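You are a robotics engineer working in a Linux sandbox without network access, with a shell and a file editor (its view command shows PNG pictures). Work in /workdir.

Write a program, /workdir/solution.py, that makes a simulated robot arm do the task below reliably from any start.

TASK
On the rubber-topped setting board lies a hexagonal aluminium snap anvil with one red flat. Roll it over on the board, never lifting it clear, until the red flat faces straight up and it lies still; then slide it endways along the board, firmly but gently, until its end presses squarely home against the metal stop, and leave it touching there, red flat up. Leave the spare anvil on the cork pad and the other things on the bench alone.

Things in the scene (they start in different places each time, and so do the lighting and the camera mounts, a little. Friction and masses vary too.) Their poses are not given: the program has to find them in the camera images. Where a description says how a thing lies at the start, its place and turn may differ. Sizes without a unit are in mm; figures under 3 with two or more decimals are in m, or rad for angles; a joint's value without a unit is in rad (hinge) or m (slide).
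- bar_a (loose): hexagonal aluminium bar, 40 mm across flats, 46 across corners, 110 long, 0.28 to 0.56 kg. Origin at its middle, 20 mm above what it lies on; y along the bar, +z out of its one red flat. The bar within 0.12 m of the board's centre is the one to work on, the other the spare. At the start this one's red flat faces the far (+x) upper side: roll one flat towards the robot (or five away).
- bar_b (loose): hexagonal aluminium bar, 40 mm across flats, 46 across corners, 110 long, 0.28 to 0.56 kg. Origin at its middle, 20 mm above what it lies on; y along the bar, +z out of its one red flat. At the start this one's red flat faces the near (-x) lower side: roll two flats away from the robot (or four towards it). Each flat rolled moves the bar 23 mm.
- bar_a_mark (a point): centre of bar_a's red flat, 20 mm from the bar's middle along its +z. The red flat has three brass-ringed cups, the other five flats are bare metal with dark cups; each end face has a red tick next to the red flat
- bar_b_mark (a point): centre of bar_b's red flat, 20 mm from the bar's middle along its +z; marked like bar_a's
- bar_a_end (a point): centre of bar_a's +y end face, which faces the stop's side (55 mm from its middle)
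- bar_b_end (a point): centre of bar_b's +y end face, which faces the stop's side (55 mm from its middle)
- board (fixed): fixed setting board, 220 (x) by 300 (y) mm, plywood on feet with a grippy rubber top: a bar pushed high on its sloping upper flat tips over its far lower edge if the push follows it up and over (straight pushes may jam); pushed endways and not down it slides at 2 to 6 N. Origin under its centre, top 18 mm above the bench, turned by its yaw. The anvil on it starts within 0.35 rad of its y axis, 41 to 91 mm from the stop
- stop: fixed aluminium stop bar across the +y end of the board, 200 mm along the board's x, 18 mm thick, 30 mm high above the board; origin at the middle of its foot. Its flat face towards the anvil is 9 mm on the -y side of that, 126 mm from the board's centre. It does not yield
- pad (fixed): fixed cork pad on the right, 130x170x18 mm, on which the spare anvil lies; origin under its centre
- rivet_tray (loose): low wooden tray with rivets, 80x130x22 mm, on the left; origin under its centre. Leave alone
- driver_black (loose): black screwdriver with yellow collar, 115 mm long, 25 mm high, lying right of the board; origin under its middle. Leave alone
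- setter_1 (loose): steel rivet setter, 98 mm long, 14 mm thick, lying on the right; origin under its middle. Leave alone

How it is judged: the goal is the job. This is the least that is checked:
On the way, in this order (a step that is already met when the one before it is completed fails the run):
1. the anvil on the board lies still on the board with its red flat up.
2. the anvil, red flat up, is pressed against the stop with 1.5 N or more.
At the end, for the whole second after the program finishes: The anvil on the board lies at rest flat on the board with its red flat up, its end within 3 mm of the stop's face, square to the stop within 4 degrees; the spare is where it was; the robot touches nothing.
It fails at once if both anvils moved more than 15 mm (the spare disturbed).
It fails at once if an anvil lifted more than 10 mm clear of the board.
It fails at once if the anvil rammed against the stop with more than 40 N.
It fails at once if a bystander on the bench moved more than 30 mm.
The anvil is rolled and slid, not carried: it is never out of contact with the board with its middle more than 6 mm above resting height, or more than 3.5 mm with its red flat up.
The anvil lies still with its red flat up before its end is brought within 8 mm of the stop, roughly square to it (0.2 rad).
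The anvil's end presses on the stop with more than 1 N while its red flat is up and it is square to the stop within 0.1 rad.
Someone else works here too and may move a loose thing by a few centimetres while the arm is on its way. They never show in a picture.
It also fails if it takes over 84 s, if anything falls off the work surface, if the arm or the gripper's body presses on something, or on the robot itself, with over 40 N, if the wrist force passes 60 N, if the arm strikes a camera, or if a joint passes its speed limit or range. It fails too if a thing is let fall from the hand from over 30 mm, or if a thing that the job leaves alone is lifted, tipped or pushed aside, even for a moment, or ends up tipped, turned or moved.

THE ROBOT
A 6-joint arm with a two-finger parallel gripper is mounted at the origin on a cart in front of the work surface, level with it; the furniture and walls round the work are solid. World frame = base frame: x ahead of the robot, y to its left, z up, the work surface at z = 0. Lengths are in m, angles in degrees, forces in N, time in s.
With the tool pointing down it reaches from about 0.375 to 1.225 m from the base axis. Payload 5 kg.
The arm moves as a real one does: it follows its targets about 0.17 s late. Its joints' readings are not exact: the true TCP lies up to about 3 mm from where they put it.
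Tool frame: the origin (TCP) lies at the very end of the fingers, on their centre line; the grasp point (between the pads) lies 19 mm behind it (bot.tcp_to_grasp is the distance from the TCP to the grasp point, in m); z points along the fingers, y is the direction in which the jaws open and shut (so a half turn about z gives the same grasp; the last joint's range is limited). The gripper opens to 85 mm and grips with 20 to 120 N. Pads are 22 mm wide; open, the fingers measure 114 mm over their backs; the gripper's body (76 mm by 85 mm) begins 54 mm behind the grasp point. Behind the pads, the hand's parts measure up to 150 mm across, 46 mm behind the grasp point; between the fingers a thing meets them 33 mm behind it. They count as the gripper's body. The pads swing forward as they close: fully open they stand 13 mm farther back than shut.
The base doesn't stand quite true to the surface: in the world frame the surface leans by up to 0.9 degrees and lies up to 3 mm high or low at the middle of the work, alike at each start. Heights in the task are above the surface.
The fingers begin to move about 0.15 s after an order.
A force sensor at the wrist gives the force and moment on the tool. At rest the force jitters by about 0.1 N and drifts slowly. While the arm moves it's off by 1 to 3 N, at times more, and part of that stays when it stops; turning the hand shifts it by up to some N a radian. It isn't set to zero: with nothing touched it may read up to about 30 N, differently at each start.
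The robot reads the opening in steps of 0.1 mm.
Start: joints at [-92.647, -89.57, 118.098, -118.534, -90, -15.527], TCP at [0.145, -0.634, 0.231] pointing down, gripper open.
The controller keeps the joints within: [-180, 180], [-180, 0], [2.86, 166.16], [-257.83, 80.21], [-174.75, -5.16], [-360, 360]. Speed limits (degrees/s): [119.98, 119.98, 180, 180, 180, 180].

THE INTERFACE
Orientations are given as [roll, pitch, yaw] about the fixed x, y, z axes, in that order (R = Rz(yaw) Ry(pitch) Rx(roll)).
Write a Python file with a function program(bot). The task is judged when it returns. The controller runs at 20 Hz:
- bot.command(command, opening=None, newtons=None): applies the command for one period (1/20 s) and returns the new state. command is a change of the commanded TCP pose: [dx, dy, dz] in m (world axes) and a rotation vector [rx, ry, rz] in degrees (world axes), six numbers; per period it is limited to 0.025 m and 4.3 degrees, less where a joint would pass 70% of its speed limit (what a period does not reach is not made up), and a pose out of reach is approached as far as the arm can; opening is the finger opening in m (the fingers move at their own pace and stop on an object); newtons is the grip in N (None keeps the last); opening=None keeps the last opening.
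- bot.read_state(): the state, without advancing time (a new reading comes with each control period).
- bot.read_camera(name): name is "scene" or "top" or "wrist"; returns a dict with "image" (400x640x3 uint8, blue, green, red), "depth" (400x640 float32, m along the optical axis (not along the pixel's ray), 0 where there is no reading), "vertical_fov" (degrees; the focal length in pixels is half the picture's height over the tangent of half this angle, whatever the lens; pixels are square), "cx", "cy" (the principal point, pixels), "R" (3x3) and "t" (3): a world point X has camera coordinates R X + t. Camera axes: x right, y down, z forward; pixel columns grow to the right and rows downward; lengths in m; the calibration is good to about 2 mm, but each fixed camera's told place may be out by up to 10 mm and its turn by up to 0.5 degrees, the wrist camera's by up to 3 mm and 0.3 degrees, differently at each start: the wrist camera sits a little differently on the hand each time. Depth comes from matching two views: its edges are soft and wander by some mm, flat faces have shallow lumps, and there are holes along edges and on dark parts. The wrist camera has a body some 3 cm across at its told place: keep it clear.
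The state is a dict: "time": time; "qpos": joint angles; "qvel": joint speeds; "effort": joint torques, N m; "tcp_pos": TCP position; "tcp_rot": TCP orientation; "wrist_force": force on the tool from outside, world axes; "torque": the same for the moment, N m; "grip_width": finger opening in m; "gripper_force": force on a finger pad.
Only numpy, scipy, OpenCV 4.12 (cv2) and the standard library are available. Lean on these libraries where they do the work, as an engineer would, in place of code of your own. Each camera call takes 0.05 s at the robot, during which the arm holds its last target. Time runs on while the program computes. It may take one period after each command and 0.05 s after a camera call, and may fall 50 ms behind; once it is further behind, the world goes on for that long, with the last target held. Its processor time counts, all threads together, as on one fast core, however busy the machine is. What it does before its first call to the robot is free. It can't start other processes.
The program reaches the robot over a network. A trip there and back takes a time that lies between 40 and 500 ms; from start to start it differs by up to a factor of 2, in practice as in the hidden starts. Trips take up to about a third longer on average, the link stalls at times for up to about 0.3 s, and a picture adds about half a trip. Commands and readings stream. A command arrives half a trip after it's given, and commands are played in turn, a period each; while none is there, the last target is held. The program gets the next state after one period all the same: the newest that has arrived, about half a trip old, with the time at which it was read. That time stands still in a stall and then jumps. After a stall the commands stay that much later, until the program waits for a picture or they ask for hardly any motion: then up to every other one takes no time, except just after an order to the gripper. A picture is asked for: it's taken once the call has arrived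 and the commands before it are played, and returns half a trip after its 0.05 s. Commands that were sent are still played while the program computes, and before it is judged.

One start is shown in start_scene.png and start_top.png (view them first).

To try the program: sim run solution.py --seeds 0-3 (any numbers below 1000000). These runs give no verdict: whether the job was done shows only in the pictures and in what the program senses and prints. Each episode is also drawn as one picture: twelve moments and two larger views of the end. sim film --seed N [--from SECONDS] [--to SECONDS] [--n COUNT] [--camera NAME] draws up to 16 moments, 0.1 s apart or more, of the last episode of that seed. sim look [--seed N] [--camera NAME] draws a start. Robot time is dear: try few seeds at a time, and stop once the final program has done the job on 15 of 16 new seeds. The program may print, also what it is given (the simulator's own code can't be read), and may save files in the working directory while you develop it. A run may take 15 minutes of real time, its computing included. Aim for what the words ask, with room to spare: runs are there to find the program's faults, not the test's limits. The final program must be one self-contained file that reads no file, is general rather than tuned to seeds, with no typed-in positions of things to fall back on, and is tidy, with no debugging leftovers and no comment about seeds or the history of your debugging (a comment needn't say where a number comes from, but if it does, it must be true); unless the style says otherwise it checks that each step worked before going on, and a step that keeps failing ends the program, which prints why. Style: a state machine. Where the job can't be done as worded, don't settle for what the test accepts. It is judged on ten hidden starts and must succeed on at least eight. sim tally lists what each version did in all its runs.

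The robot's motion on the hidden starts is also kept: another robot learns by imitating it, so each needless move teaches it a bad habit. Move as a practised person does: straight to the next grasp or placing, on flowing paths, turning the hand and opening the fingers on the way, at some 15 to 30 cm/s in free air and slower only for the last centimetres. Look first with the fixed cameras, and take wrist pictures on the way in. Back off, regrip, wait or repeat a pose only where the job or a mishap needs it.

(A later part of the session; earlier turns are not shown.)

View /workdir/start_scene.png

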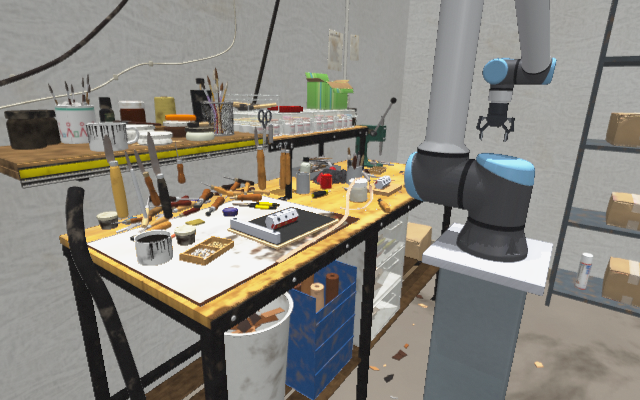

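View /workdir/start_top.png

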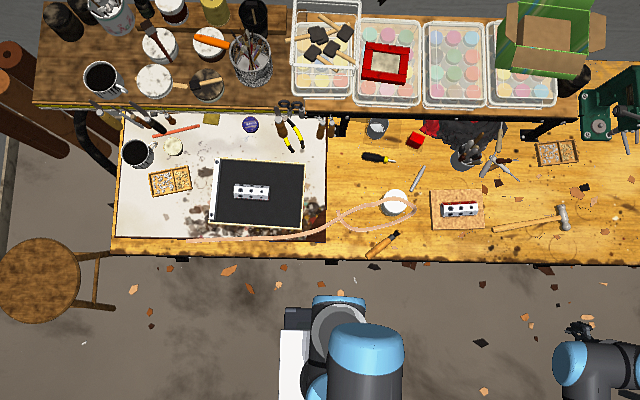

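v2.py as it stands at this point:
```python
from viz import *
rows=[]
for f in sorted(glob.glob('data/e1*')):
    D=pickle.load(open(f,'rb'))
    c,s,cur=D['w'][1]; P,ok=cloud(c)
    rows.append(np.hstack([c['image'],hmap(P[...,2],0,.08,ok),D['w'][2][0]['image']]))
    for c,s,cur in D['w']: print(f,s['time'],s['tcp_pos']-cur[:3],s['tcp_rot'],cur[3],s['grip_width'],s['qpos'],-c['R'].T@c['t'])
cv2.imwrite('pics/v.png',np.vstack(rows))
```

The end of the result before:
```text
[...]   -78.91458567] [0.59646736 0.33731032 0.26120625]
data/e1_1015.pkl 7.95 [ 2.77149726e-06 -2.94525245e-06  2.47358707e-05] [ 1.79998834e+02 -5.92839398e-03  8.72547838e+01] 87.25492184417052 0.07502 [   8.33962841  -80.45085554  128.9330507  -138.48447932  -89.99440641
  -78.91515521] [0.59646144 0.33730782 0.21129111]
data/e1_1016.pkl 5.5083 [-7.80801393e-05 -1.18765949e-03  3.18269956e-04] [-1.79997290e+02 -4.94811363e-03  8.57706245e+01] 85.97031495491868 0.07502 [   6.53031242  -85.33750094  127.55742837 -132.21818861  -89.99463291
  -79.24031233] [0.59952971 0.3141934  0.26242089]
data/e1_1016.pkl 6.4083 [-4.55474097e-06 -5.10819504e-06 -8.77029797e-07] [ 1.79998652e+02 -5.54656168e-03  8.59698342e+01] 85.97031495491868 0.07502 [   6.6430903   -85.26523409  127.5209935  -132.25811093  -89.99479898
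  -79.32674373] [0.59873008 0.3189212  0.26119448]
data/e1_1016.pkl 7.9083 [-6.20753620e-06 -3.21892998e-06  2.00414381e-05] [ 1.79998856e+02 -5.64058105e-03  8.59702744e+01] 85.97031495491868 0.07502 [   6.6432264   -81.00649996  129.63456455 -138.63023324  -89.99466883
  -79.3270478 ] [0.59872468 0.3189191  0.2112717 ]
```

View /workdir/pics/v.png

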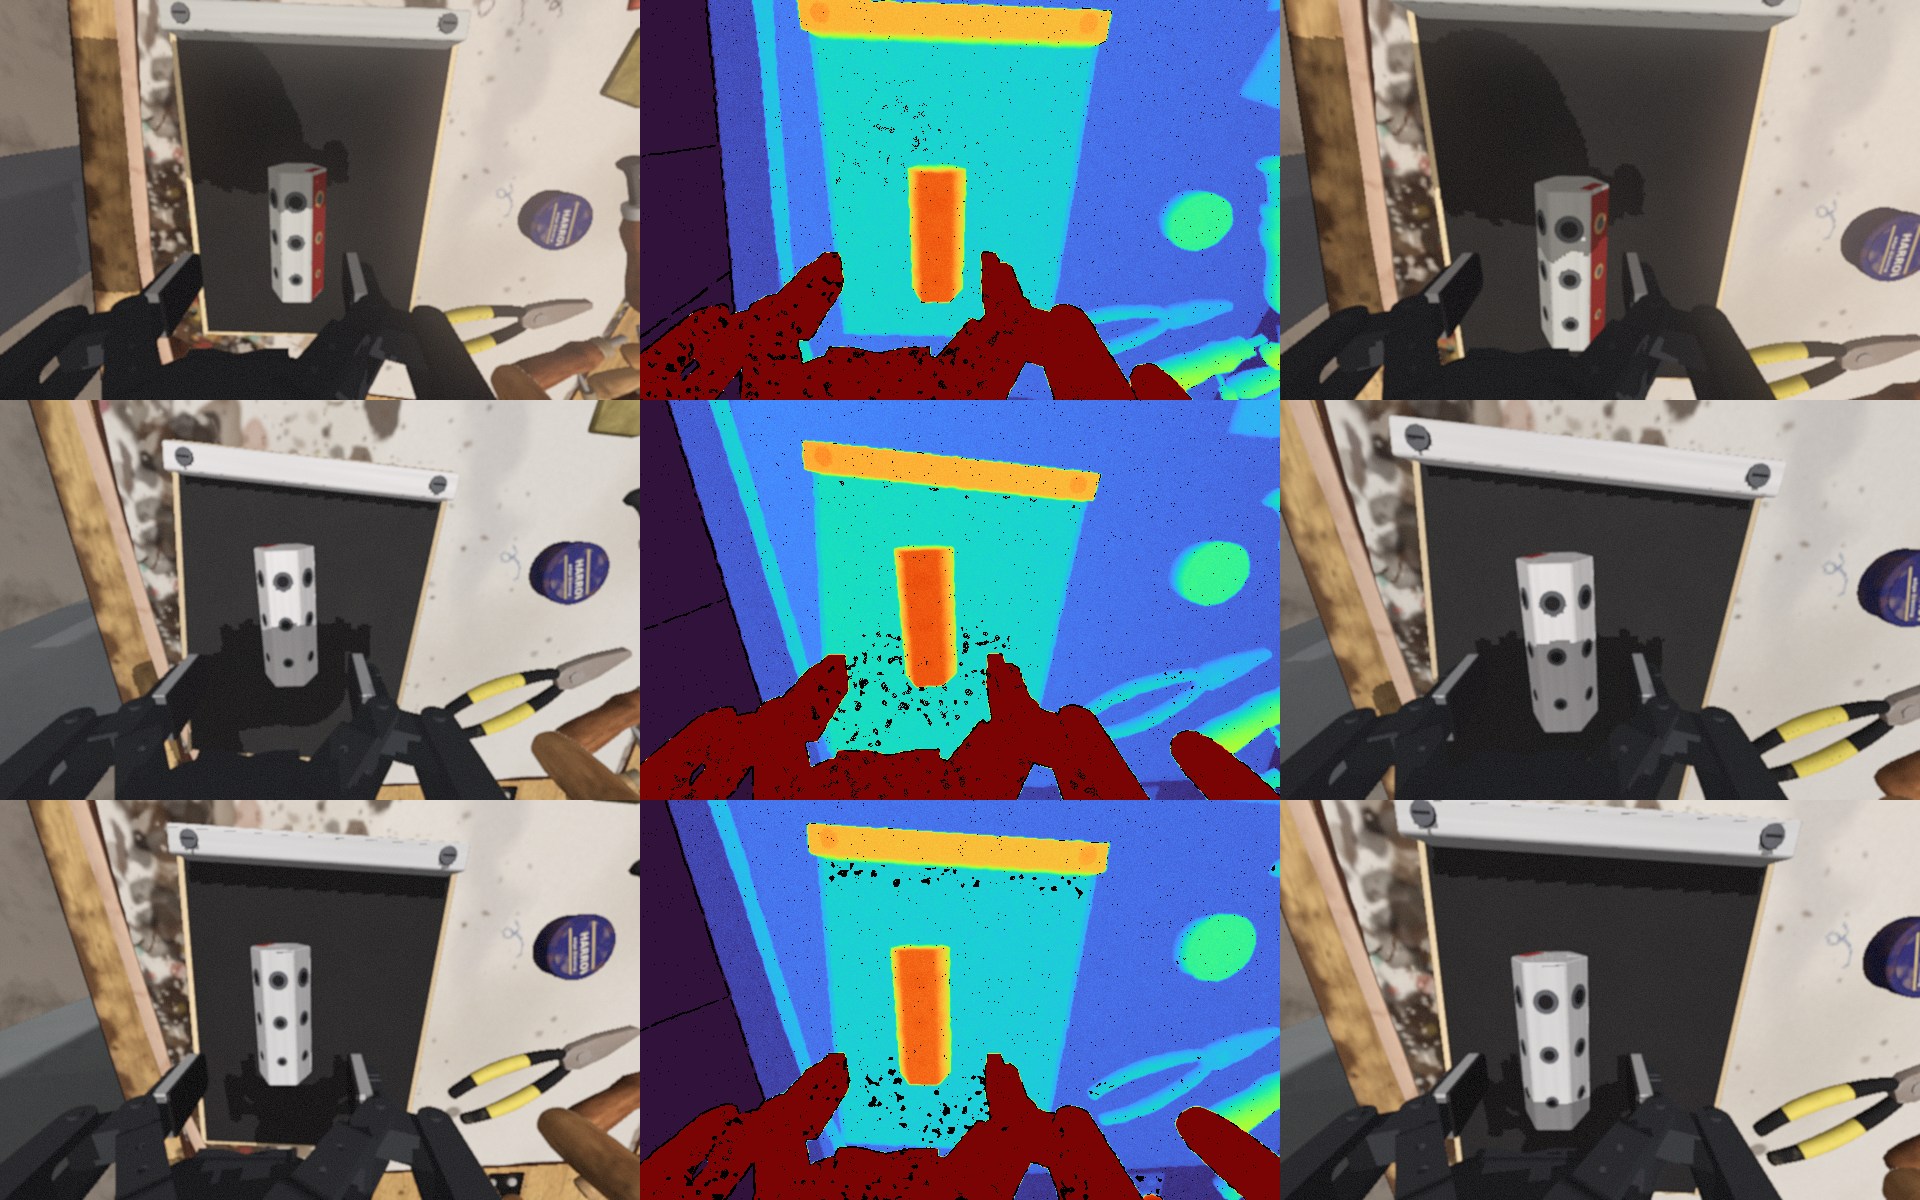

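```bash
cd /workdir; cat > part_vision.py <<'E'
"""Roll the hexagonal anvil red flat up, then slide it home against the stop.

The hand points down throughout, its jaws straddling the anvil. One pad tips the anvil
over a flat at a time; the jaws then take it by its corners, square it up and slide it
along the board until the wrist feels the stop.

Lengths are in m, angles in rad, forces in N. A hand pose is [x, y, z, heading]; the
heading is the direction of the tool's x axis (the wrist camera's side of the hand).
"""
from dataclasses import dataclass

import cv2
import numpy as np
from scipy.optimize import least_squares

# The things
APOTHEM = 0.020                            # anvil axis to a flat
SIDE = APOTHEM / np.cos(np.pi / 6)         # width of a flat, and axis to a corner
HALF_LENGTH = 0.055
BOARD_HALF = np.array([0.110, 0.150])
BOARD_TOP = 0.018
STOP_FACE = 0.126                          # from the board's centre
STOP_HEIGHT = 0.030
STOP_THICKNESS = 0.018
STOP_HALF_WIDTH = 0.100


class Mishap(Exception):
    """A step did not work; the message says why."""


def along(heading):
    return np.array([np.cos(heading), np.sin(heading)])


def across(heading):
    """To the right of a heading: away from the robot for a heading towards the stop."""
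    return np.array([np.sin(heading), -np.cos(heading)])


@dataclass
class Placement:
    """A point on the board and a heading, which points to the stop's side."""
    xy: np.ndarray
    heading: float

    def local(self, xy):
        """World points as (across, along) offsets."""
        offset = xy - self.xy
        return offset @ across(self.heading), offset @ along(self.heading)

    def at(self, right=0.0, ahead=0.0):
        return (self.xy + np.multiply.outer(right, across(self.heading))
                + np.multiply.outer(ahead, along(self.heading)))


@dataclass
class Plane:
    """The board's top: z = slope . xy + offset."""
    slope: np.ndarray
    offset: float

    def point(self, xy, height=0.0):
        z = xy @ self.slope + self.offset + height
        return np.concatenate([xy, np.asarray(z)[..., None]], axis=-1)

    def height(self, points):
        return points[..., 2] - points[..., :2] @ self.slope - self.offset

    def normal(self):
        n = np.append(-self.slope, 1.0)
        return n / np.linalg.norm(n)


# ------------------------------------------------------------------ seeing

class Picture:
    """One camera reading, with its depth turned into world points."""

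    def __init__(self, reading):
        self.bgr, depth = reading["image"], reading["depth"]
        self.R, self.t = np.asarray(reading["R"]), np.asarray(reading["t"])
        self.eye = -self.R.T @ self.t
        self.focal = depth.shape[0] / 2 / np.tan(np.radians(reading["vertical_fov"]) / 2)
        self.centre = np.array([reading["cx"], reading["cy"]])
        self.value = np.maximum.reduce(cv2.split(self.bgr))
        self.valid = depth > 0
        x = ((np.arange(depth.shape[1]) - self.centre[0]) / self.focal).astype(np.float32)
        y = ((np.arange(depth.shape[0]) - self.centre[1]) / self.focal).astype(np.float32)
        self.points = cv2.transform(cv2.merge([depth * x, depth * y[:, None], depth]),
                                    np.c_[self.R.T, self.eye])

    def project(self, points):
        p = points @ self.R.T + self.t
        return self.focal * p[..., :2] / p[..., 2:] + self.centre

    def rays(self, pixels):
        return np.c_[(pixels - self.centre) / self.focal, np.ones(len(pixels))] @ self.R

    def sample(self, layer, pixels):
        """An image layer at a 2-D array of pixel positions; NaN outside the picture."""
        return cv2.remap(layer.astype(np.float32), pixels.astype(np.float32), None, cv2.INTER_LINEAR,
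                         borderMode=cv2.BORDER_CONSTANT, borderValue=np.nan)


def morph(mask, operation, size):
    return cv2.morphologyEx(mask.astype(np.uint8), operation, np.ones((size, size), np.uint8)) > 0


def blobs(mask, min_area):
    """The connected parts of a mask, largest first."""
    _, labels, stats, _ = cv2.connectedComponentsWithStats(mask.astype(np.uint8))
    areas = stats[1:, cv2.CC_STAT_AREA]
    return [labels == k + 1 for k in np.argsort(-areas) if areas[k] >= min_area]


def long_axis(xy):
    """Heading of the longest side of the points' bounding box, towards +y, and the box."""
    box = cv2.boxPoints(cv2.minAreaRect(xy.astype(np.float32))).astype(float)
    short, long = sorted([box[1] - box[0], box[2] - box[1]], key=np.linalg.norm)
    heading = np.arctan2(long[1], long[0]) % np.pi
    return Placement(box.mean(axis=0), heading), np.linalg.norm(short), np.linalg.norm(long)


def survey(picture):
    """From the top camera, roughly: the middle of the stop's face, and the anvil on the board."""
    z = picture.points[..., 2]
    low = picture.valid & (np.abs(z - BOARD_TOP) < 0.04)
    rubber_size = np.array([2 * BOARD_HALF[0], BOARD_HALF[1] + STOP_FACE]) - 0.008
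    candidates = []
    for darker_than in (45, 65, 85, 110):
        dark = morph(morph(low & (picture.value < darker_than), cv2.MORPH_CLOSE, 3), cv2.MORPH_OPEN, 7)
        for blob in blobs(dark, 1500):
            blob &= low
            level = np.median(z[blob])
            rays = picture.rays(np.argwhere(blob)[:, ::-1])
            box, *size = long_axis(picture.eye[:2] + rays[:, :2] * (level - picture.eye[2]) / rays[:, 2:])
            candidates.append((np.abs(size - rubber_size).max(), level, box))
    misfit, level, rubber = min(candidates, key=lambda c: c[0], default=(np.inf, None, None))
    if misfit > 0.035:
        raise Mishap("the top camera shows no setting board")
    right, ahead = rubber.local(picture.points[..., :2])
    raised = (picture.valid & (np.abs(right) < BOARD_HALF[0]) & (np.abs(ahead) < rubber_size[1] / 2 - 0.01)
              & (np.abs(z - level - 0.04) < 0.018))
    found = blobs(morph(raised, cv2.MORPH_OPEN, 3), 150)
    if not found:
        raise Mishap("the top camera shows no anvil on the board")
    xy = picture.points[found[0]][:, :2].astype(float)
    axis = np.linalg.eigh(np.cov(xy.T))[1][:, 1]
    return (Placement(rubber.at(ahead=rubber_size[1] / 2), rubber.heading),
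            Placement(xy.mean(axis=0), np.arctan2(axis[1], axis[0]) % np.pi))


def find_plane(picture, stop):
    """The board's top, fitted to the rubber in front of the stop."""
    points = picture.points[::3, ::3][picture.valid[::3, ::3]].astype(float)
    right, ahead = stop.local(points[:, :2])
    points = points[(np.abs(right) < 0.085) & (np.abs(ahead + 0.135) < 0.115)
                    & (np.abs(points[:, 2] - BOARD_TOP) < 0.016)]
    if len(points) < 500:
        raise Mishap("the wrist camera shows too little of the board")
    plane = Plane(np.zeros(2), np.median(points[:, 2]))
    for band in (0.005, 0.0025, 0.0015):
        near = points[np.abs(plane.height(points)) < band]
        fit = np.linalg.lstsq(np.c_[near[:, :2], np.ones(len(near))], near[:, 2], rcond=None)[0]
        plane = Plane(fit[:2], fit[2])
    return plane


def rubber_edges(picture, pixels, outward, reach):
    """Where bare rubber gives way to something brighter, searching inwards across the pixels.

    Returns the edge points and a mask of those that are clear enough to use.
    """
    steps = np.arange(reach, -reach - 3.01, -0.5)
    profiles = picture.sample(picture.value, pixels[:, None] + steps[:, None] * outward[:, None])
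    clear = ~np.isnan(profiles).any(axis=1)
    profiles = np.nan_to_num(profiles)
    rows, search = np.arange(len(pixels)), len(steps) - 6
    rubber = profiles[:, :3].mean(axis=1)
    brighter = profiles[:, :search] > (1.3 * rubber + 18)[:, None]
    onset = brighter.argmax(axis=1)
    clear &= brighter.any(axis=1) & (onset > 2)
    half = (profiles[rows, np.maximum(onset - 4, 0)] + profiles[rows, onset + 5]) / 2
    k = np.maximum((profiles > half[:, None]).argmax(axis=1), 1)
    before, after = profiles[rows, k - 1], profiles[rows, k]
    clear &= (after > before) & (np.abs(k - onset) <= 5)
    crossing = steps[k - 1] - 0.5 * (half - before) / np.maximum(after - before, 1e-3)
    return pixels + crossing[:, None] * outward, clear


def find_stop(picture, plane, guess):
    """The middle of the stop's face: first from depth, then from its edge against the rubber."""
    right, ahead = guess.local(picture.points[..., :2])
    top = (picture.valid & (np.abs(right) < 0.13) & (np.abs(ahead - 0.01) < 0.04)
           & (np.abs(plane.height(picture.points) - STOP_HEIGHT) < 0.004))
    for blob in blobs(morph(top, cv2.MORPH_OPEN, 3), 600):
        r, a = right[blob], ahead[blob]
        if np.ptp(r) > 0.15:
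            break
    else:
        raise Mishap("the wrist camera does not show the stop")
    middle = (r.min() + r.max()) / 2
    stations = middle + np.linspace(-0.06, 0.06, 13)
    front = [np.percentile(a[np.argsort(np.abs(r - s))[:100]], 3) for s in stations]
    slope, offset = np.polyfit(stations, front, 1)
    stop = Placement(guess.at(middle, slope * middle + offset), guess.heading + np.arctan(slope))

    # Seen from in front, the rubber ends at the face's foot; from above or behind, at its top edge.
    height = 0.0 if stop.local(picture.eye[:2])[1] < 0 else STOP_HEIGHT
    stations = np.linspace(-0.085, 0.085, 60)
    pixels = picture.project(plane.point(stop.at(stations), height))
    outward = picture.project(plane.point(stop.at(stations, -0.005), height)) - pixels
    edges, clear = rubber_edges(picture, pixels, outward / np.linalg.norm(outward, axis=1)[:, None], 8)
    if clear.sum() < 20:
        return stop
    rays = picture.rays(edges[clear])
    ranges = (height - plane.height(picture.eye)) / (rays[:, 2] - rays[:, :2] @ plane.slope)
    xy = picture.eye[:2] + ranges[:, None] * rays[:, :2]
    dx, dy, *point = cv2.fitLine(xy.astype(np.float32), cv2.DIST_L1, 0, 1e-5, 1e-5).ravel().astype(float)
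    face = Placement(np.array(point), (np.arctan2(dy, dx) + np.pi / 2) % np.pi)
    return Placement(face.at(face.local(stop.xy)[0]), face.heading)


def anvil_corners(plane, anvil):
    angles = np.tile(np.arange(6) * np.pi / 3, 2)
    xy = anvil.at(SIDE * np.cos(angles), np.repeat([HALF_LENGTH, -HALF_LENGTH], 6))
    return plane.point(xy, APOTHEM + SIDE * np.sin(angles))


def find_anvil(picture, plane, stop, in_hand):
    """The anvil lying on a flat: first from depth, then from its outline against the rubber.

    in_hand masks the pixels that show the robot's own hand.
    """
    right, ahead = stop.local(picture.points[..., :2])
    top = (picture.valid & ~in_hand & (np.abs(right) < BOARD_HALF[0]) & (np.abs(ahead + 0.14) < 0.138)
           & (np.abs(plane.height(picture.points) - 2 * APOTHEM) < 0.005))
    found = blobs(morph(morph(top, cv2.MORPH_CLOSE, 5), cv2.MORPH_OPEN, 3), 800)
    if not found:
        raise Mishap("the wrist camera does not show the anvil")
    box, _, length = long_axis(picture.points[found[0] & top][:, :2])
    anvil = Placement(box.at(ahead=length / 2 - HALF_LENGTH), box.heading)

    for reach in (8, 5):
        corners = picture.project(anvil_corners(plane, anvil))
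        start = cv2.convexHull(corners.astype(np.float32), returnPoints=False).ravel()
        end = np.roll(start, -1)
        counts = (np.linalg.norm(corners[end] - corners[start], axis=1) / 2).astype(int)
        share = np.concatenate([np.linspace(0.1, 0.9, n) for n in counts])[:, None]
        start, end = np.repeat(start, counts), np.repeat(end, counts)

        def outline(pose):
            c = picture.project(anvil_corners(plane, Placement(pose[:2], pose[2])))
            side = c[end] - c[start]
            return c[start] + share * side, side[:, ::-1] * [1, -1] / np.linalg.norm(side, axis=1)[:, None]

        pose = np.array([*anvil.xy, anvil.heading, 0.0])
        edges, clear = rubber_edges(picture, *outline(pose), reach)
        clear &= picture.sample(in_hand, edges[None])[0] == 0
        if clear.sum() < 50:
            raise Mishap("the anvil's outline is not clear")

        def misfit(pose):
            """In pixels; pose[3] is how far blur widens the outline."""
            pixels, outward = outline(pose)
            return np.append(((edges - pixels) * outward).sum(axis=1)[clear] - pose[3], 2 * pose[3])

        fit = least_squares(misfit, pose, loss="soft_l1", f_scale=0.5, x_scale=[1e-3, 1e-3, 1e-2, 1], max_nfev=12)
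        anvil = Placement(fit.x[:2], fit.x[2])
    if np.median(np.abs(fit.fun)) > 1.5:
        raise Mishap("the anvil does not lie on a flat")
    return anvil


def find_red_flat(picture, plane, anvil):
    """Which flat is red, counted from the top one: positive on the far side, 3 underneath."""
    blue, green, red = cv2.split(picture.bgr.astype(np.float32))
    is_red = (red > 1.6 * green + 8) & (red > 1.6 * blue + 8)

    def redness(right, ahead, up):
        points = plane.point(anvil.at(right, ahead), APOTHEM + up)
        return np.nan_to_num(picture.sample(is_red, picture.project(points))).mean()

    ahead, sideways = np.meshgrid(np.linspace(-0.03, 0.05, 30), np.linspace(-0.007, 0.007, 5))
    upper = {}
    for flat in (-1, 0, 1):
        s, c = np.sin(flat * np.pi / 3), np.cos(flat * np.pi / 3)
        upper[flat] = redness(APOTHEM * s + sideways * c, ahead, APOTHEM * c - sideways * s)
    if max(upper.values()) > 0.3:
        return max(upper, key=upper.get)

    # The red flat is hidden, so look for the tick next to it on the end face. If that is
    # hidden too, it is the near lower flat: the only hidden one an anvil starts with.
    out, sideways = np.meshgrid(np.linspace(0.010, 0.019, 6), np.linspace(-0.004, 0.004, 5))
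    lower = {}
    for flat in (-2, 2, 3):
        s, c = np.sin(flat * np.pi / 3), np.cos(flat * np.pi / 3)
        lower[flat] = redness(out * s + sideways * c, HALF_LENGTH, out * c - sideways * s)
    return max(lower, key=lower.get) if max(lower.values()) > 0.15 else -2


def hand_mask(picture, plane, pose, opening):
    """The pixels that show the hand: whatever stands higher than the anvil, and the fingers."""
    height = plane.height(picture.points)
    right, ahead = Placement(pose[:2], pose[3]).local(picture.points[..., :2])
    fingers = ((np.abs(np.abs(right) - opening / 2 - 0.008) < 0.013) & (np.abs(ahead) < 0.018)
               & (height > plane.height(pose[:3]) + 0.002))
    return morph(morph(picture.valid & (fingers | (height > 0.05)), cv2.MORPH_OPEN, 3), cv2.MORPH_DILATE, 9)
E
cat > t1.py <<'E'
import pickle,glob,time
from part_vision import *
np.set_printoptions(precision=4,suppress=True)
rows=[]
for f in sorted(glob.glob('data/e1*')):
    D=pickle.load(open(f,'rb')); t=time.process_time(); stop0,an=survey(Picture(D['top'])); print(f,'top',stop0.xy,np.degrees(stop0.heading),an.xy,np.degrees(an.heading),time.process_time()-t)
    row=[]
    for c,s,cur in D['w']:
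        t=time.process_time(); p=Picture(c); pl=find_plane(p,stop0); t1=time.process_time()
        try: stop=find_stop(p,pl,stop0)
        except Mishap as e: print(e)
        t2=time.process_time()
        pose=np.r_[cur[:3],np.radians(cur[3])]; hm=hand_mask(p,pl,pose,.075); a=find_anvil(p,pl,stop,hm); k=find_red_flat(p,pl,a)
        print('  slope',np.degrees(pl.slope),pl.point(an.xy)[2].round(4),'stop',stop.xy,np.degrees(stop.heading).round(2),'bar',a.xy,np.degrees(a.heading).round(2),k,'gap',(-stop.local(a.at(ahead=.055))[1]).round(4),np.diff([t,t1,t2,time.process_time()]))
        im=cv2.resize(p.bgr,None,fx=2,fy=2)
        for q in p.project(anvil_corners(pl,a)): cv2.circle(im,tuple((q*2+.5).round().astype(int)),2,(0,255,0),-1)
        for h in (0,.03):
            for q in p.project(pl.point(stop.at(np.linspace(-.1,.1,11)),h)): cv2.circle(im,tuple((q*2+.5).round().astype(int)),2,(0,255,255) if h else (255,0,255),-1)
        row.append(im[:720,300:950])
    rows.append(np.hstack(row))
cv2.imwrite('pics/v.png',np.vstack(rows))
E
python3 t1.py
```

View /workdir/pics/v.png

```text
data/e1_1014.pkl top [0.5608 0.3948] 97.4978897094768 [0.5687 0.2513] 98.74586492388958 0.0239871410000001
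  slope [-0.3691 -0.0073] 0.0237 stop [0.5703 0.3801] 97.64 bar [0.5792 0.2349] 98.6 1 gap 0.0901 [0.0033 0.0126 0.0286]
  slope [-0.3643  0.0083] 0.0237 stop [0.57 0.38] 97.7 bar [0.5792 0.2349] 98.6 1 gap 0.09 [0.0029 0.012  0.0269]
  slope [-0.3808 -0.0071] 0.0237 stop [0.5713 0.3804] 97.69 bar [0.5791 0.235 ] 98.61 1 gap 0.0901 [0.0027 0.0092 0.0228]
data/e1_1015.pkl top [0.595  0.3537] 81.26158070222414 [0.5689 0.2586] 87.53417616685802 0.026299187
  slope [-0.6065  0.0542] 0.0247 stop [0.5934 0.3531] 81.58 bar [0.5686 0.2569] 88.87 -2 gap 0.0442 [0.0024 0.0098 0.025 ]
  slope [-0.6095  0.0547] 0.0247 stop [0.5934 0.3532] 81.6 bar [0.5686 0.257 ] 88.84 -2 gap 0.0443 [0.0025 0.0102 0.0296]
  slope [-0.5906  0.0472] 0.0246 stop [0.5937 0.3533] 81.58 bar [0.5686 0.2571] 88.85 -2 gap 0.0443 [0.0031 0.0128 0.0313]
data/e1_1016.pkl top [0.6052 0.3559] 82.7924021165122 [0.569  0.2405] 85.77609333643345 0.03572554100000014
  slope [-0.2074  0.0746] 0.023 stop [0.6017 0.349 ] 82.71 bar [0.5649 0.24  ] 86.16 -2 gap 0.0579 [0.0036 0.0113 0.0262]
  slope [-0.2268  0.1007] 0.023 stop [0.6016 0.3489] 82.68 bar [0.5649 0.2398] 86.16 -2 gap 0.058 [0.0032 0.0121 0.0238]
  slope [-0.1978  0.0831] 0.0229 stop [0.6012 0.3492] 82.73 bar [0.5646 0.24  ] 86.19 -2 gap 0.0581 [0.0033 0.0121 0.0252]
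```

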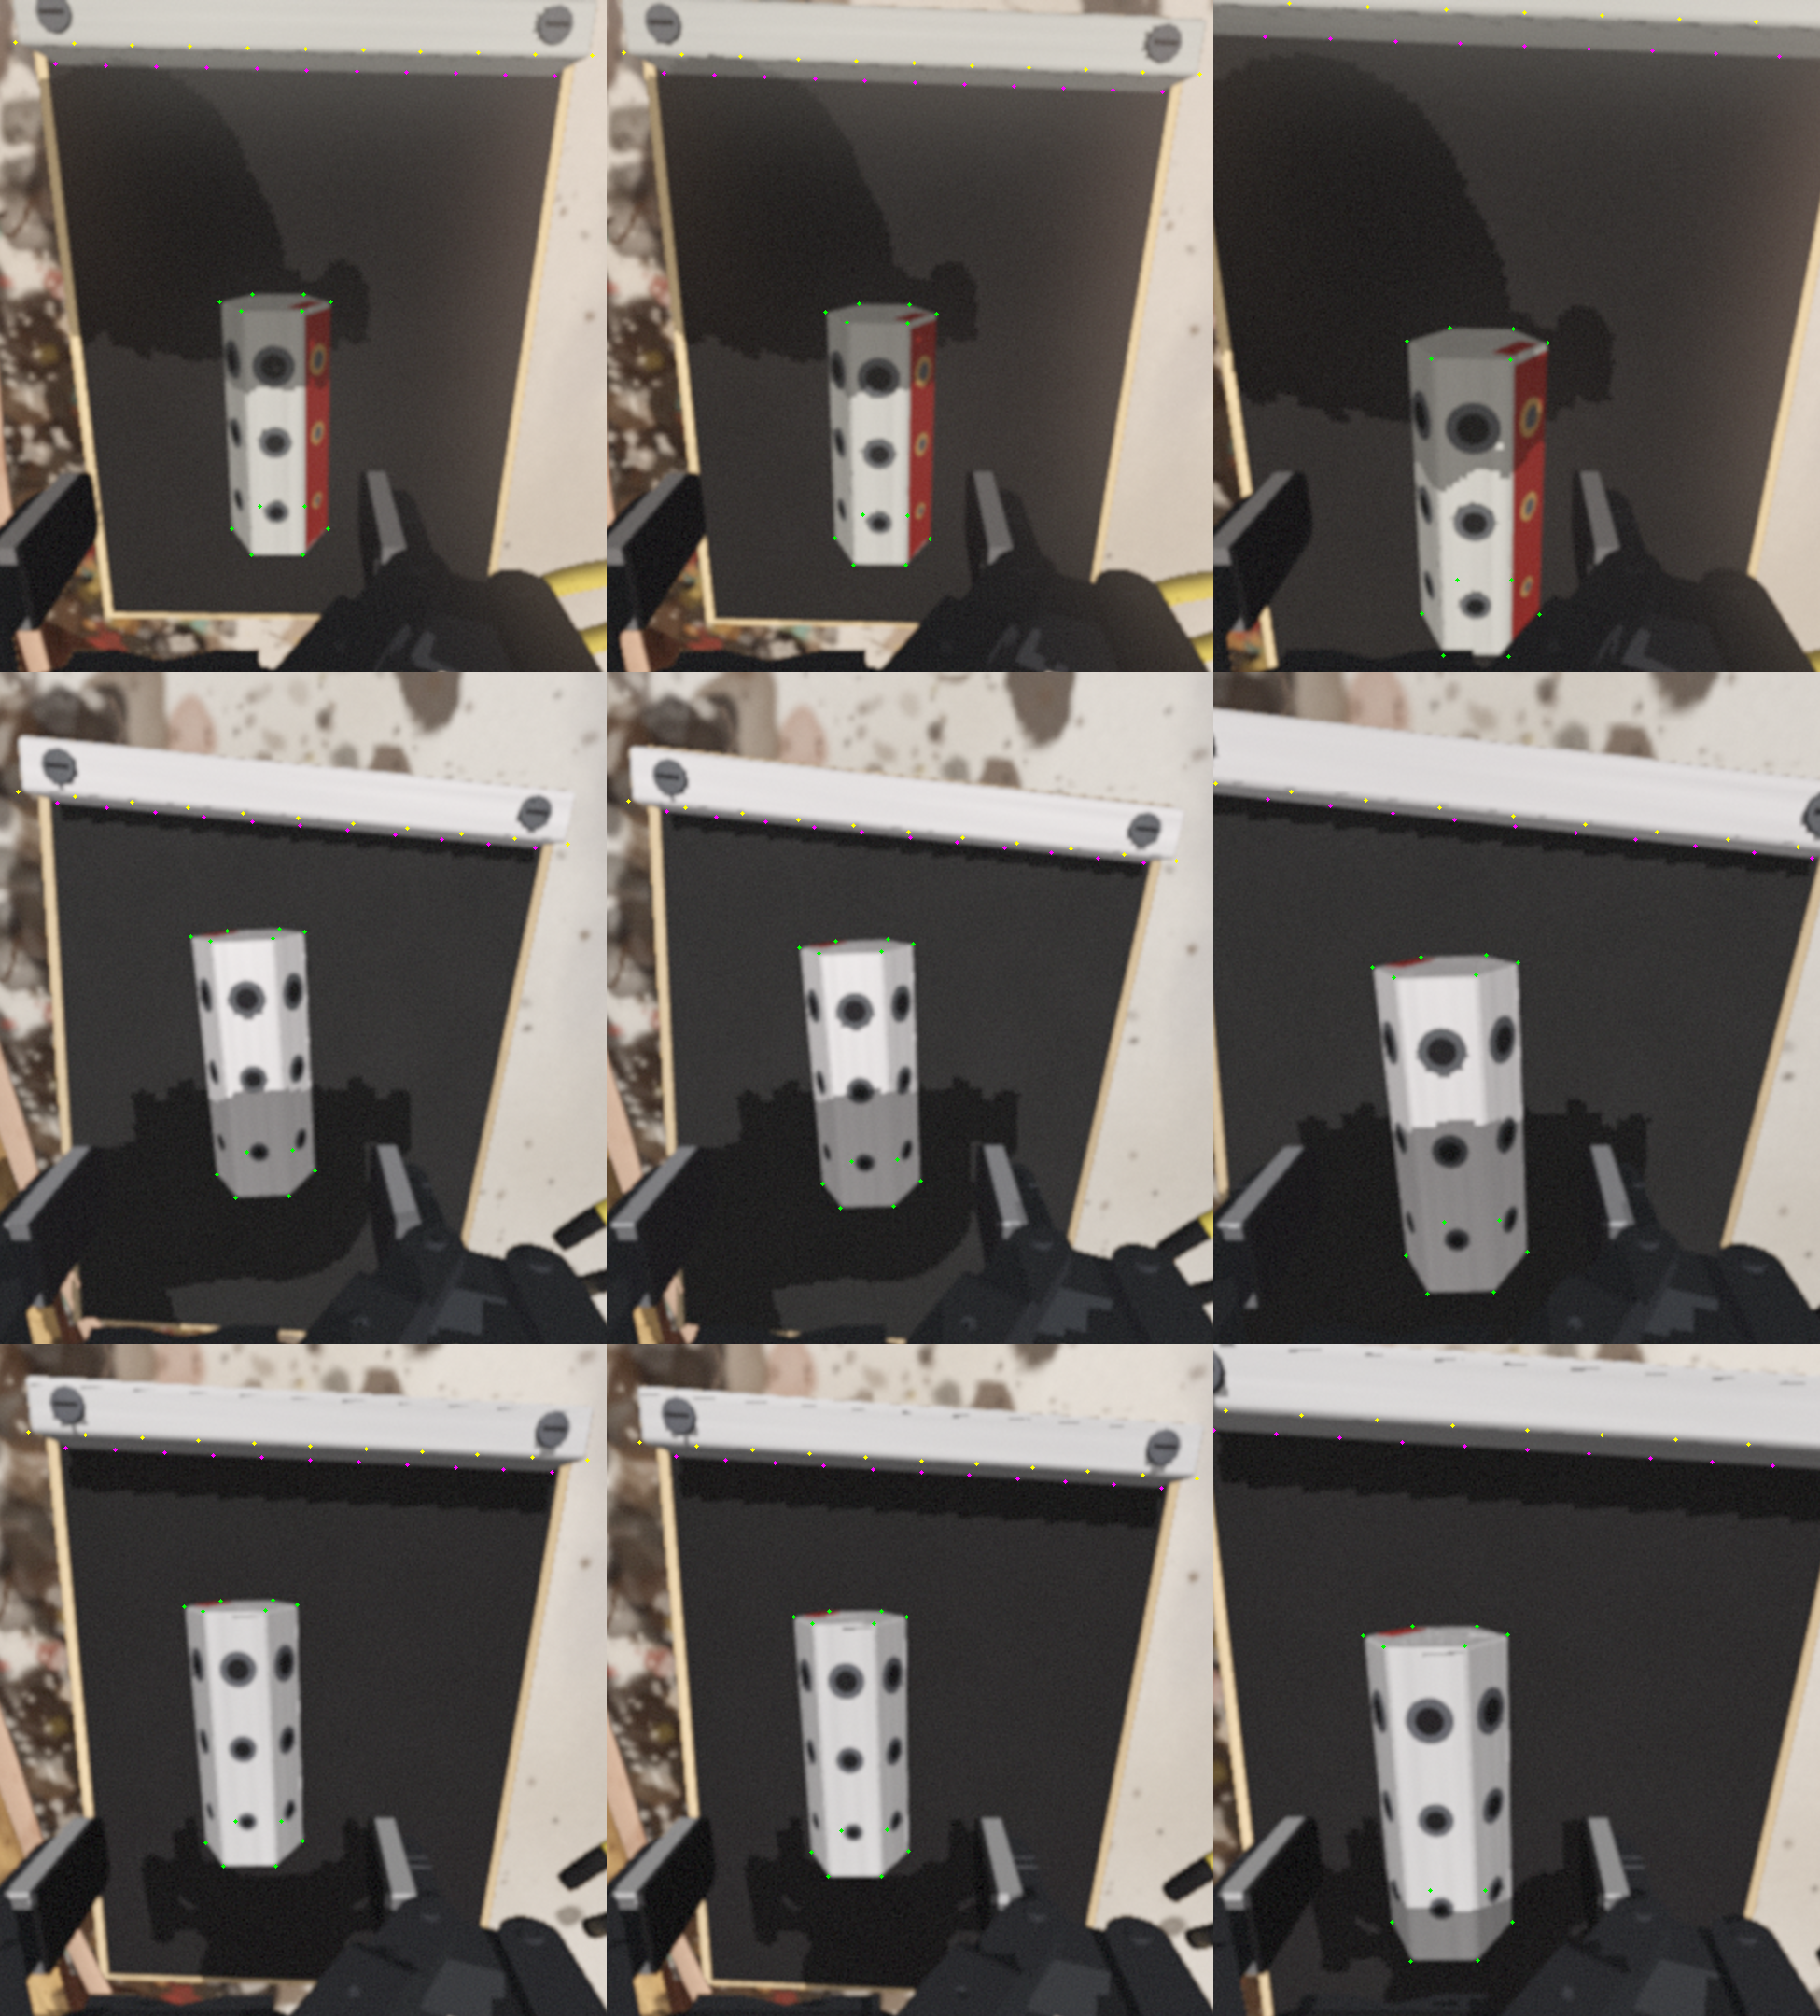

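```bash
cd /workdir; cat > part_motion.py <<'E'


# ------------------------------------------------------------------ moving

PERIOD = 0.05
ACCELERATION = 0.5
TURN_RADIUS = 0.2            # a turn of the hand counts as travel at this radius
FINGER_LINK = 0.0575         # the fingers swing on links of this length ...
FINGER_PIVOT = 0.0057        # ... which stand upright at this half opening


def fingertip_setback(opening):
    """How far behind the TCP the fingertips stand at an opening."""
    return np.sqrt(FINGER_LINK**2 - FINGER_PIVOT**2) - np.sqrt(FINGER_LINK**2 - (opening / 2 - FINGER_PIVOT)**2)


def trajectory(start, legs, end_speed=0.0):
    """Poses, one per period, along legs of (pose, top speed, rounding of the corner at its end)."""
    scale = np.array([1, 1, 1, TURN_RADIUS])
    corners = np.array([start] + [leg[0] for leg in legs]) * scale
    lengths = np.maximum(np.linalg.norm(np.diff(corners, axis=0), axis=1), 1e-9)
    u = np.linspace(0, 1, 41)[1:, None]
    points, limits = [corners[:1]], [[0.0]]
    for i, (_, speed, rounding) in enumerate(legs):
        corner, here = corners[i + 1], points[-1][-1]
        if i + 1 == len(legs):
            points.append(here + u * (corner - here))
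            limits.append(np.full(len(u), speed))
            break
        entry = corner + (corners[i] - corner) * min(rounding / lengths[i], 0.49)
        leave = corner + (corners[i + 2] - corner) * min(rounding / lengths[i + 1], 0.49)
        points += [here + u * (entry - here), (1 - u)**2 * entry + 2 * u * (1 - u) * corner + u**2 * leave]
        limits += [np.full(len(u), speed), np.linspace(speed, legs[i + 1][1], len(u))]
    points, speeds = np.vstack(points), np.concatenate(limits)
    steps = np.maximum(np.linalg.norm(np.diff(points, axis=0), axis=1), 1e-9)
    bends = np.linalg.norm(np.diff(np.diff(points, axis=0) / steps[:, None], axis=0), axis=1)
    speeds[1:-1] = np.minimum(speeds[1:-1], np.sqrt(ACCELERATION * steps[1:] / np.maximum(bends, 1e-9)))
    speeds[-1] = end_speed
    reach = 2 * ACCELERATION * np.append(0, np.cumsum(steps))
    speeds = np.sqrt(np.maximum(np.minimum(np.minimum.accumulate(speeds**2 - reach) + reach,
                                           np.minimum.accumulate((speeds**2 + reach)[::-1])[::-1] - reach), 0))
    times = np.append(0, np.cumsum(2 * steps / np.maximum(speeds[:-1] + speeds[1:], 1e-6)))
    ticks = np.linspace(0, times[-1], int(np.ceil(times[-1] / PERIOD)) + 1)[1:]
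    return np.column_stack([np.interp(ticks, times, column) for column in points.T]) / scale


class Arm:
    """Keeps track of the commanded hand pose and of the latest readings."""

    def __init__(self, bot):
        self.bot = bot
        self.state = bot.read_state()
        self.pose = np.append(self.state["tcp_pos"], np.radians(self.state["tcp_rot"][2]))
        self.up = np.array([0.0, 0.0, 1.0])
        self.forces = [np.array(self.state["wrist_force"])]

    def step(self, pose=None, opening=None):
        change = np.zeros(4) if pose is None else pose - self.pose
        self.state = self.bot.command([*change[:3], *(np.degrees(change[3]) * self.up)],
                                      opening=opening, newtons=None if opening is None else GRIP_FORCE)
        self.pose = self.pose + change
        self.forces.append(np.array(self.state["wrist_force"]))

    def force(self, readings=3):
        return np.mean(self.forces[-readings:], axis=0)

    def move(self, legs, opening=None, max_force=np.inf, end_speed=0.0):
        """Follow the legs. Stops and returns False if the wrist force changes by more than max_force."""
        unloaded = self.force()
        for pose in trajectory(self.pose, legs, end_speed):
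            self.step(pose, opening)
            opening = None
            if np.linalg.norm(self.force(1) - unloaded) > max_force:
                return False
        return True

    def wait(self, done, timeout):
        for _ in range(round(timeout / PERIOD)):
            if done():
                return True
            self.step()
        return done()

    def picture(self, camera):
        return Picture(self.bot.read_camera(camera))
E
cat > part_job_exp.py <<'E'

GRIP_FORCE=20
OPENING=0.075
def program(bot):
    arm=Arm(bot)
    stop,an=survey(arm.picture('top'))
    back=stop.local(an.xy)[1]
    xy=an.xy+along(stop.heading)*max(0,-back-0.115)
    hover=np.r_[xy,BOARD_TOP+.075,an.heading]
    via=np.r_[.56,-.25,.27,(arm.pose[3]+hover[3])/2]
    arm.move([(via,.33,.5),(hover,.33,0)],opening=OPENING)
    p=arm.picture('wrist'); pl=find_plane(p,stop); s0,a0=stop,an; stop=find_stop(p,pl,stop)
    an=find_anvil(p,pl,stop,hand_mask(p,pl,arm.pose,OPENING)); k=find_red_flat(p,pl,an)
    print('top',np.round(s0.local(a0.xy),4),'wrist',np.round(stop.local(an.xy),4),np.degrees(an.heading-stop.heading),k,np.degrees(pl.slope),pl.point(an.xy))
    arm.up=pl.normal()
    sb=fingertip_setback(OPENING); d=-np.sign(k)
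    def pad(x,h): return np.r_[pl.point(an.at(d*(x+OPENING/2)),h-sb),an.heading]
    legs=[]
    for i in range(abs(k)):
        c=(i-1)*SIDE
        legs+=[(pad(c-.0095,.05 if i==0 else .027),.15 if i==0 else .08,.01),(pad(c-.0095,.007),.10,.005),(pad(c-.001,.007),.05,.003),(pad(c+.022,.032),.045,.002)]
    c=(abs(k)-1)*SIDE
    end=Placement(an.at(d*abs(k)*SIDE),an.heading)
    G=.008-fingertip_setback(2*SIDE)
    legs+=[(pad(c+.0095,.027),.08,.01),(np.r_[pl.point(end.xy,G),an.heading],.08,0)]
    print('roll',arm.state['time'],arm.move(legs,max_force=20),arm.state['time'])
    p=arm.picture('wrist')
    an=find_anvil(p,pl,stop,hand_mask(p,pl,arm.pose,OPENING)); k=find_red_flat(p,pl,an)
    print('after',np.round(end.local(an.xy),4),np.degrees(an.heading-end.heading),k)
    if k: return
    arm.move([(np.r_[pl.point(an.xy,G),an.heading],.05,0)],opening=.03)
    arm.wait(lambda:False,1.5)
    print('z test',arm.state['time'])
    f0=arm.force(); P=arm.pose.copy()
    for i in range(20):
        arm.step(arm.pose-[0,0,.00005,0])
        if abs(arm.force(1)[2]-f0[2])>12: break
    arm.wait(lambda:False,.6)
    arm.move([(P,.01,0)]); arm.wait(lambda:False,.6)
    r,a=stop.local(an.xy)
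    def at(gap): return np.r_[pl.point(stop.at(r,-HALF_LENGTH-gap),G),stop.heading]
    print('slide',arm.state['time'])
    arm.move([(at((-a-HALF_LENGTH)/2),.06,.02),(at(.004),.06,0)],end_speed=.003)
    print('creep',arm.state['time'])
    gap=.004
    for i in range(60):
        gap-=.00012; arm.step(at(gap))
        if i==10: f0=arm.force()
        if i>10 and (f0-arm.force(1))[:2]@along(stop.heading)>12: break
    print('gap',gap,arm.state['time']); arm.wait(lambda:False,1)
    arm.step(opening=OPENING); arm.wait(lambda:False,.8)
    arm.move([(arm.pose+[0,0,.06,0],.15,0)])
    p=arm.picture('wrist'); stop=find_stop(p,pl,stop)
    an=find_anvil(p,pl,stop,hand_mask(p,pl,arm.pose,OPENING)); k=find_red_flat(p,pl,an)
    print('end',stop.local(an.at(ahead=.055)),np.degrees(an.heading-stop.heading),k)
E
cat > wrap.py <<'E'

_program=program
def program(bot):
    import pickle,os,time,traceback
    L={'log':[],'pics':[]}
    class B:
        tcp_to_grasp=bot.tcp_to_grasp
        def read_state(s): return bot.read_state()
        def read_camera(s,n):
            c=bot.read_camera(n); L['pics'].append((n,c,len(L['log']),bot.read_state())); return c
        def command(s,c,opening=None,newtons=None):
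            st=bot.command(c,opening=opening,newtons=newtons); L['log'].append((np.array(c,float),opening,st)); return st
    L['s0']=bot.read_state()
    try: _program(B())
    except Exception: print(traceback.format_exc())
    f='/workdir/data/r_%d.pkl'%os.getpid(); print(f); pickle.dump(L,open(f,'wb'))
E
cat > show.py <<'E'
import sys,pickle,numpy as np
L=pickle.load(open('data/r_%s.pkl'%sys.argv[1],'rb')); t0=float(sys.argv[2]); t1=float(sys.argv[3]); n=int(sys.argv[4]) if len(sys.argv)>4 else 1
cmd=L['s0']['tcp_pos']+np.cumsum([c[:3] for c,_,_ in L['log']],0)
pic=L['pics'][1][2]; f0=np.mean([s['wrist_force'] for _,_,s in L['log'][pic:pic+3]],0);m0=L['log'][pic][2]['torque']
for i,(c,o,s) in enumerate(L['log']):
    if t0<=s['time']<=t1 and i%n==0: print('%.2f'%s['time'],'cmd %.2f %.2f %.2f'%tuple(cmd[i]*1e3),'tcp %.2f %.2f %.2f'%tuple(s['tcp_pos']*1e3),'yaw %.1f'%s['tcp_rot'][2],'F %5.1f %5.1f %5.1f'%tuple(s['wrist_force']-f0),'M %.2f %.2f %.2f'%tuple(s['torque']-m0),'w %.1f %.1f'%(s['grip_width']*1e3,s['gripper_force']),o or '')
E
cat part_vision.py part_motion.py part_job_exp.py wrap.py > exp2.py; sim run exp2.py --seeds 0-1
```

```text
seed 0: ran (20.74 s, 0.05 s of it while the program computed)
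  peaks (forces smoothed over 0.04 s; joint_speed as a share of its limit): {'wrist_N': 37.1, 'joint_speed': 0.25}
  printed:
    top [-0.0113 -0.098 ] wrist [-0.0105 -0.0988] 7.29733070291717 -2 [-0.58129546  0.04737607] [0.56860199 0.25697706 0.02459463]
    roll 4.5583 True 8.675
    after [0.0046 0.0005] 0.09573449892981732 0
    z test 10.6917
    slide 12.8417
    creep 13.7417
    gap -0.0025999999999999986 16.4917
    end (np.float64(0.044182523579982015), np.float64(2.9524453806455732e-05)) -0.13086138123908198 0
    /workdir/data/r_1130.pkl
seed 1: ran (20.18 s, 0.11 s of it while the program computed)
  peaks (forces smoothed over 0.04 s; joint_speed as a share of its limit): {'wrist_N': 30.3, 'joint_speed': 0.24}
  printed:
    top [-0.0109 -0.1432] wrist [-0.0106 -0.145 ] 0.8982132665628121 1 [-0.38224752 -0.00571782] [0.57903216 0.23497218 0.02373263]
    roll 4.675 True 7.6583
    after [-0.0007  0.0003] -0.23218062099511363 0
    z test 9.5667
    slide 11.625
    creep 13.175
    gap -0.0024799999999999987 15.875
    end (np.float64(-0.033675639671112916), np.float64(-0.00026979278339265384)) 0.01898072277967598 0
    /workdir/data/r_1129.pkl
seed 0 drawn, picture: /workdir/pics/film_8_0.png
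seed 1 drawn, picture: /workdir/pics/film_8_1.png
2 run
```

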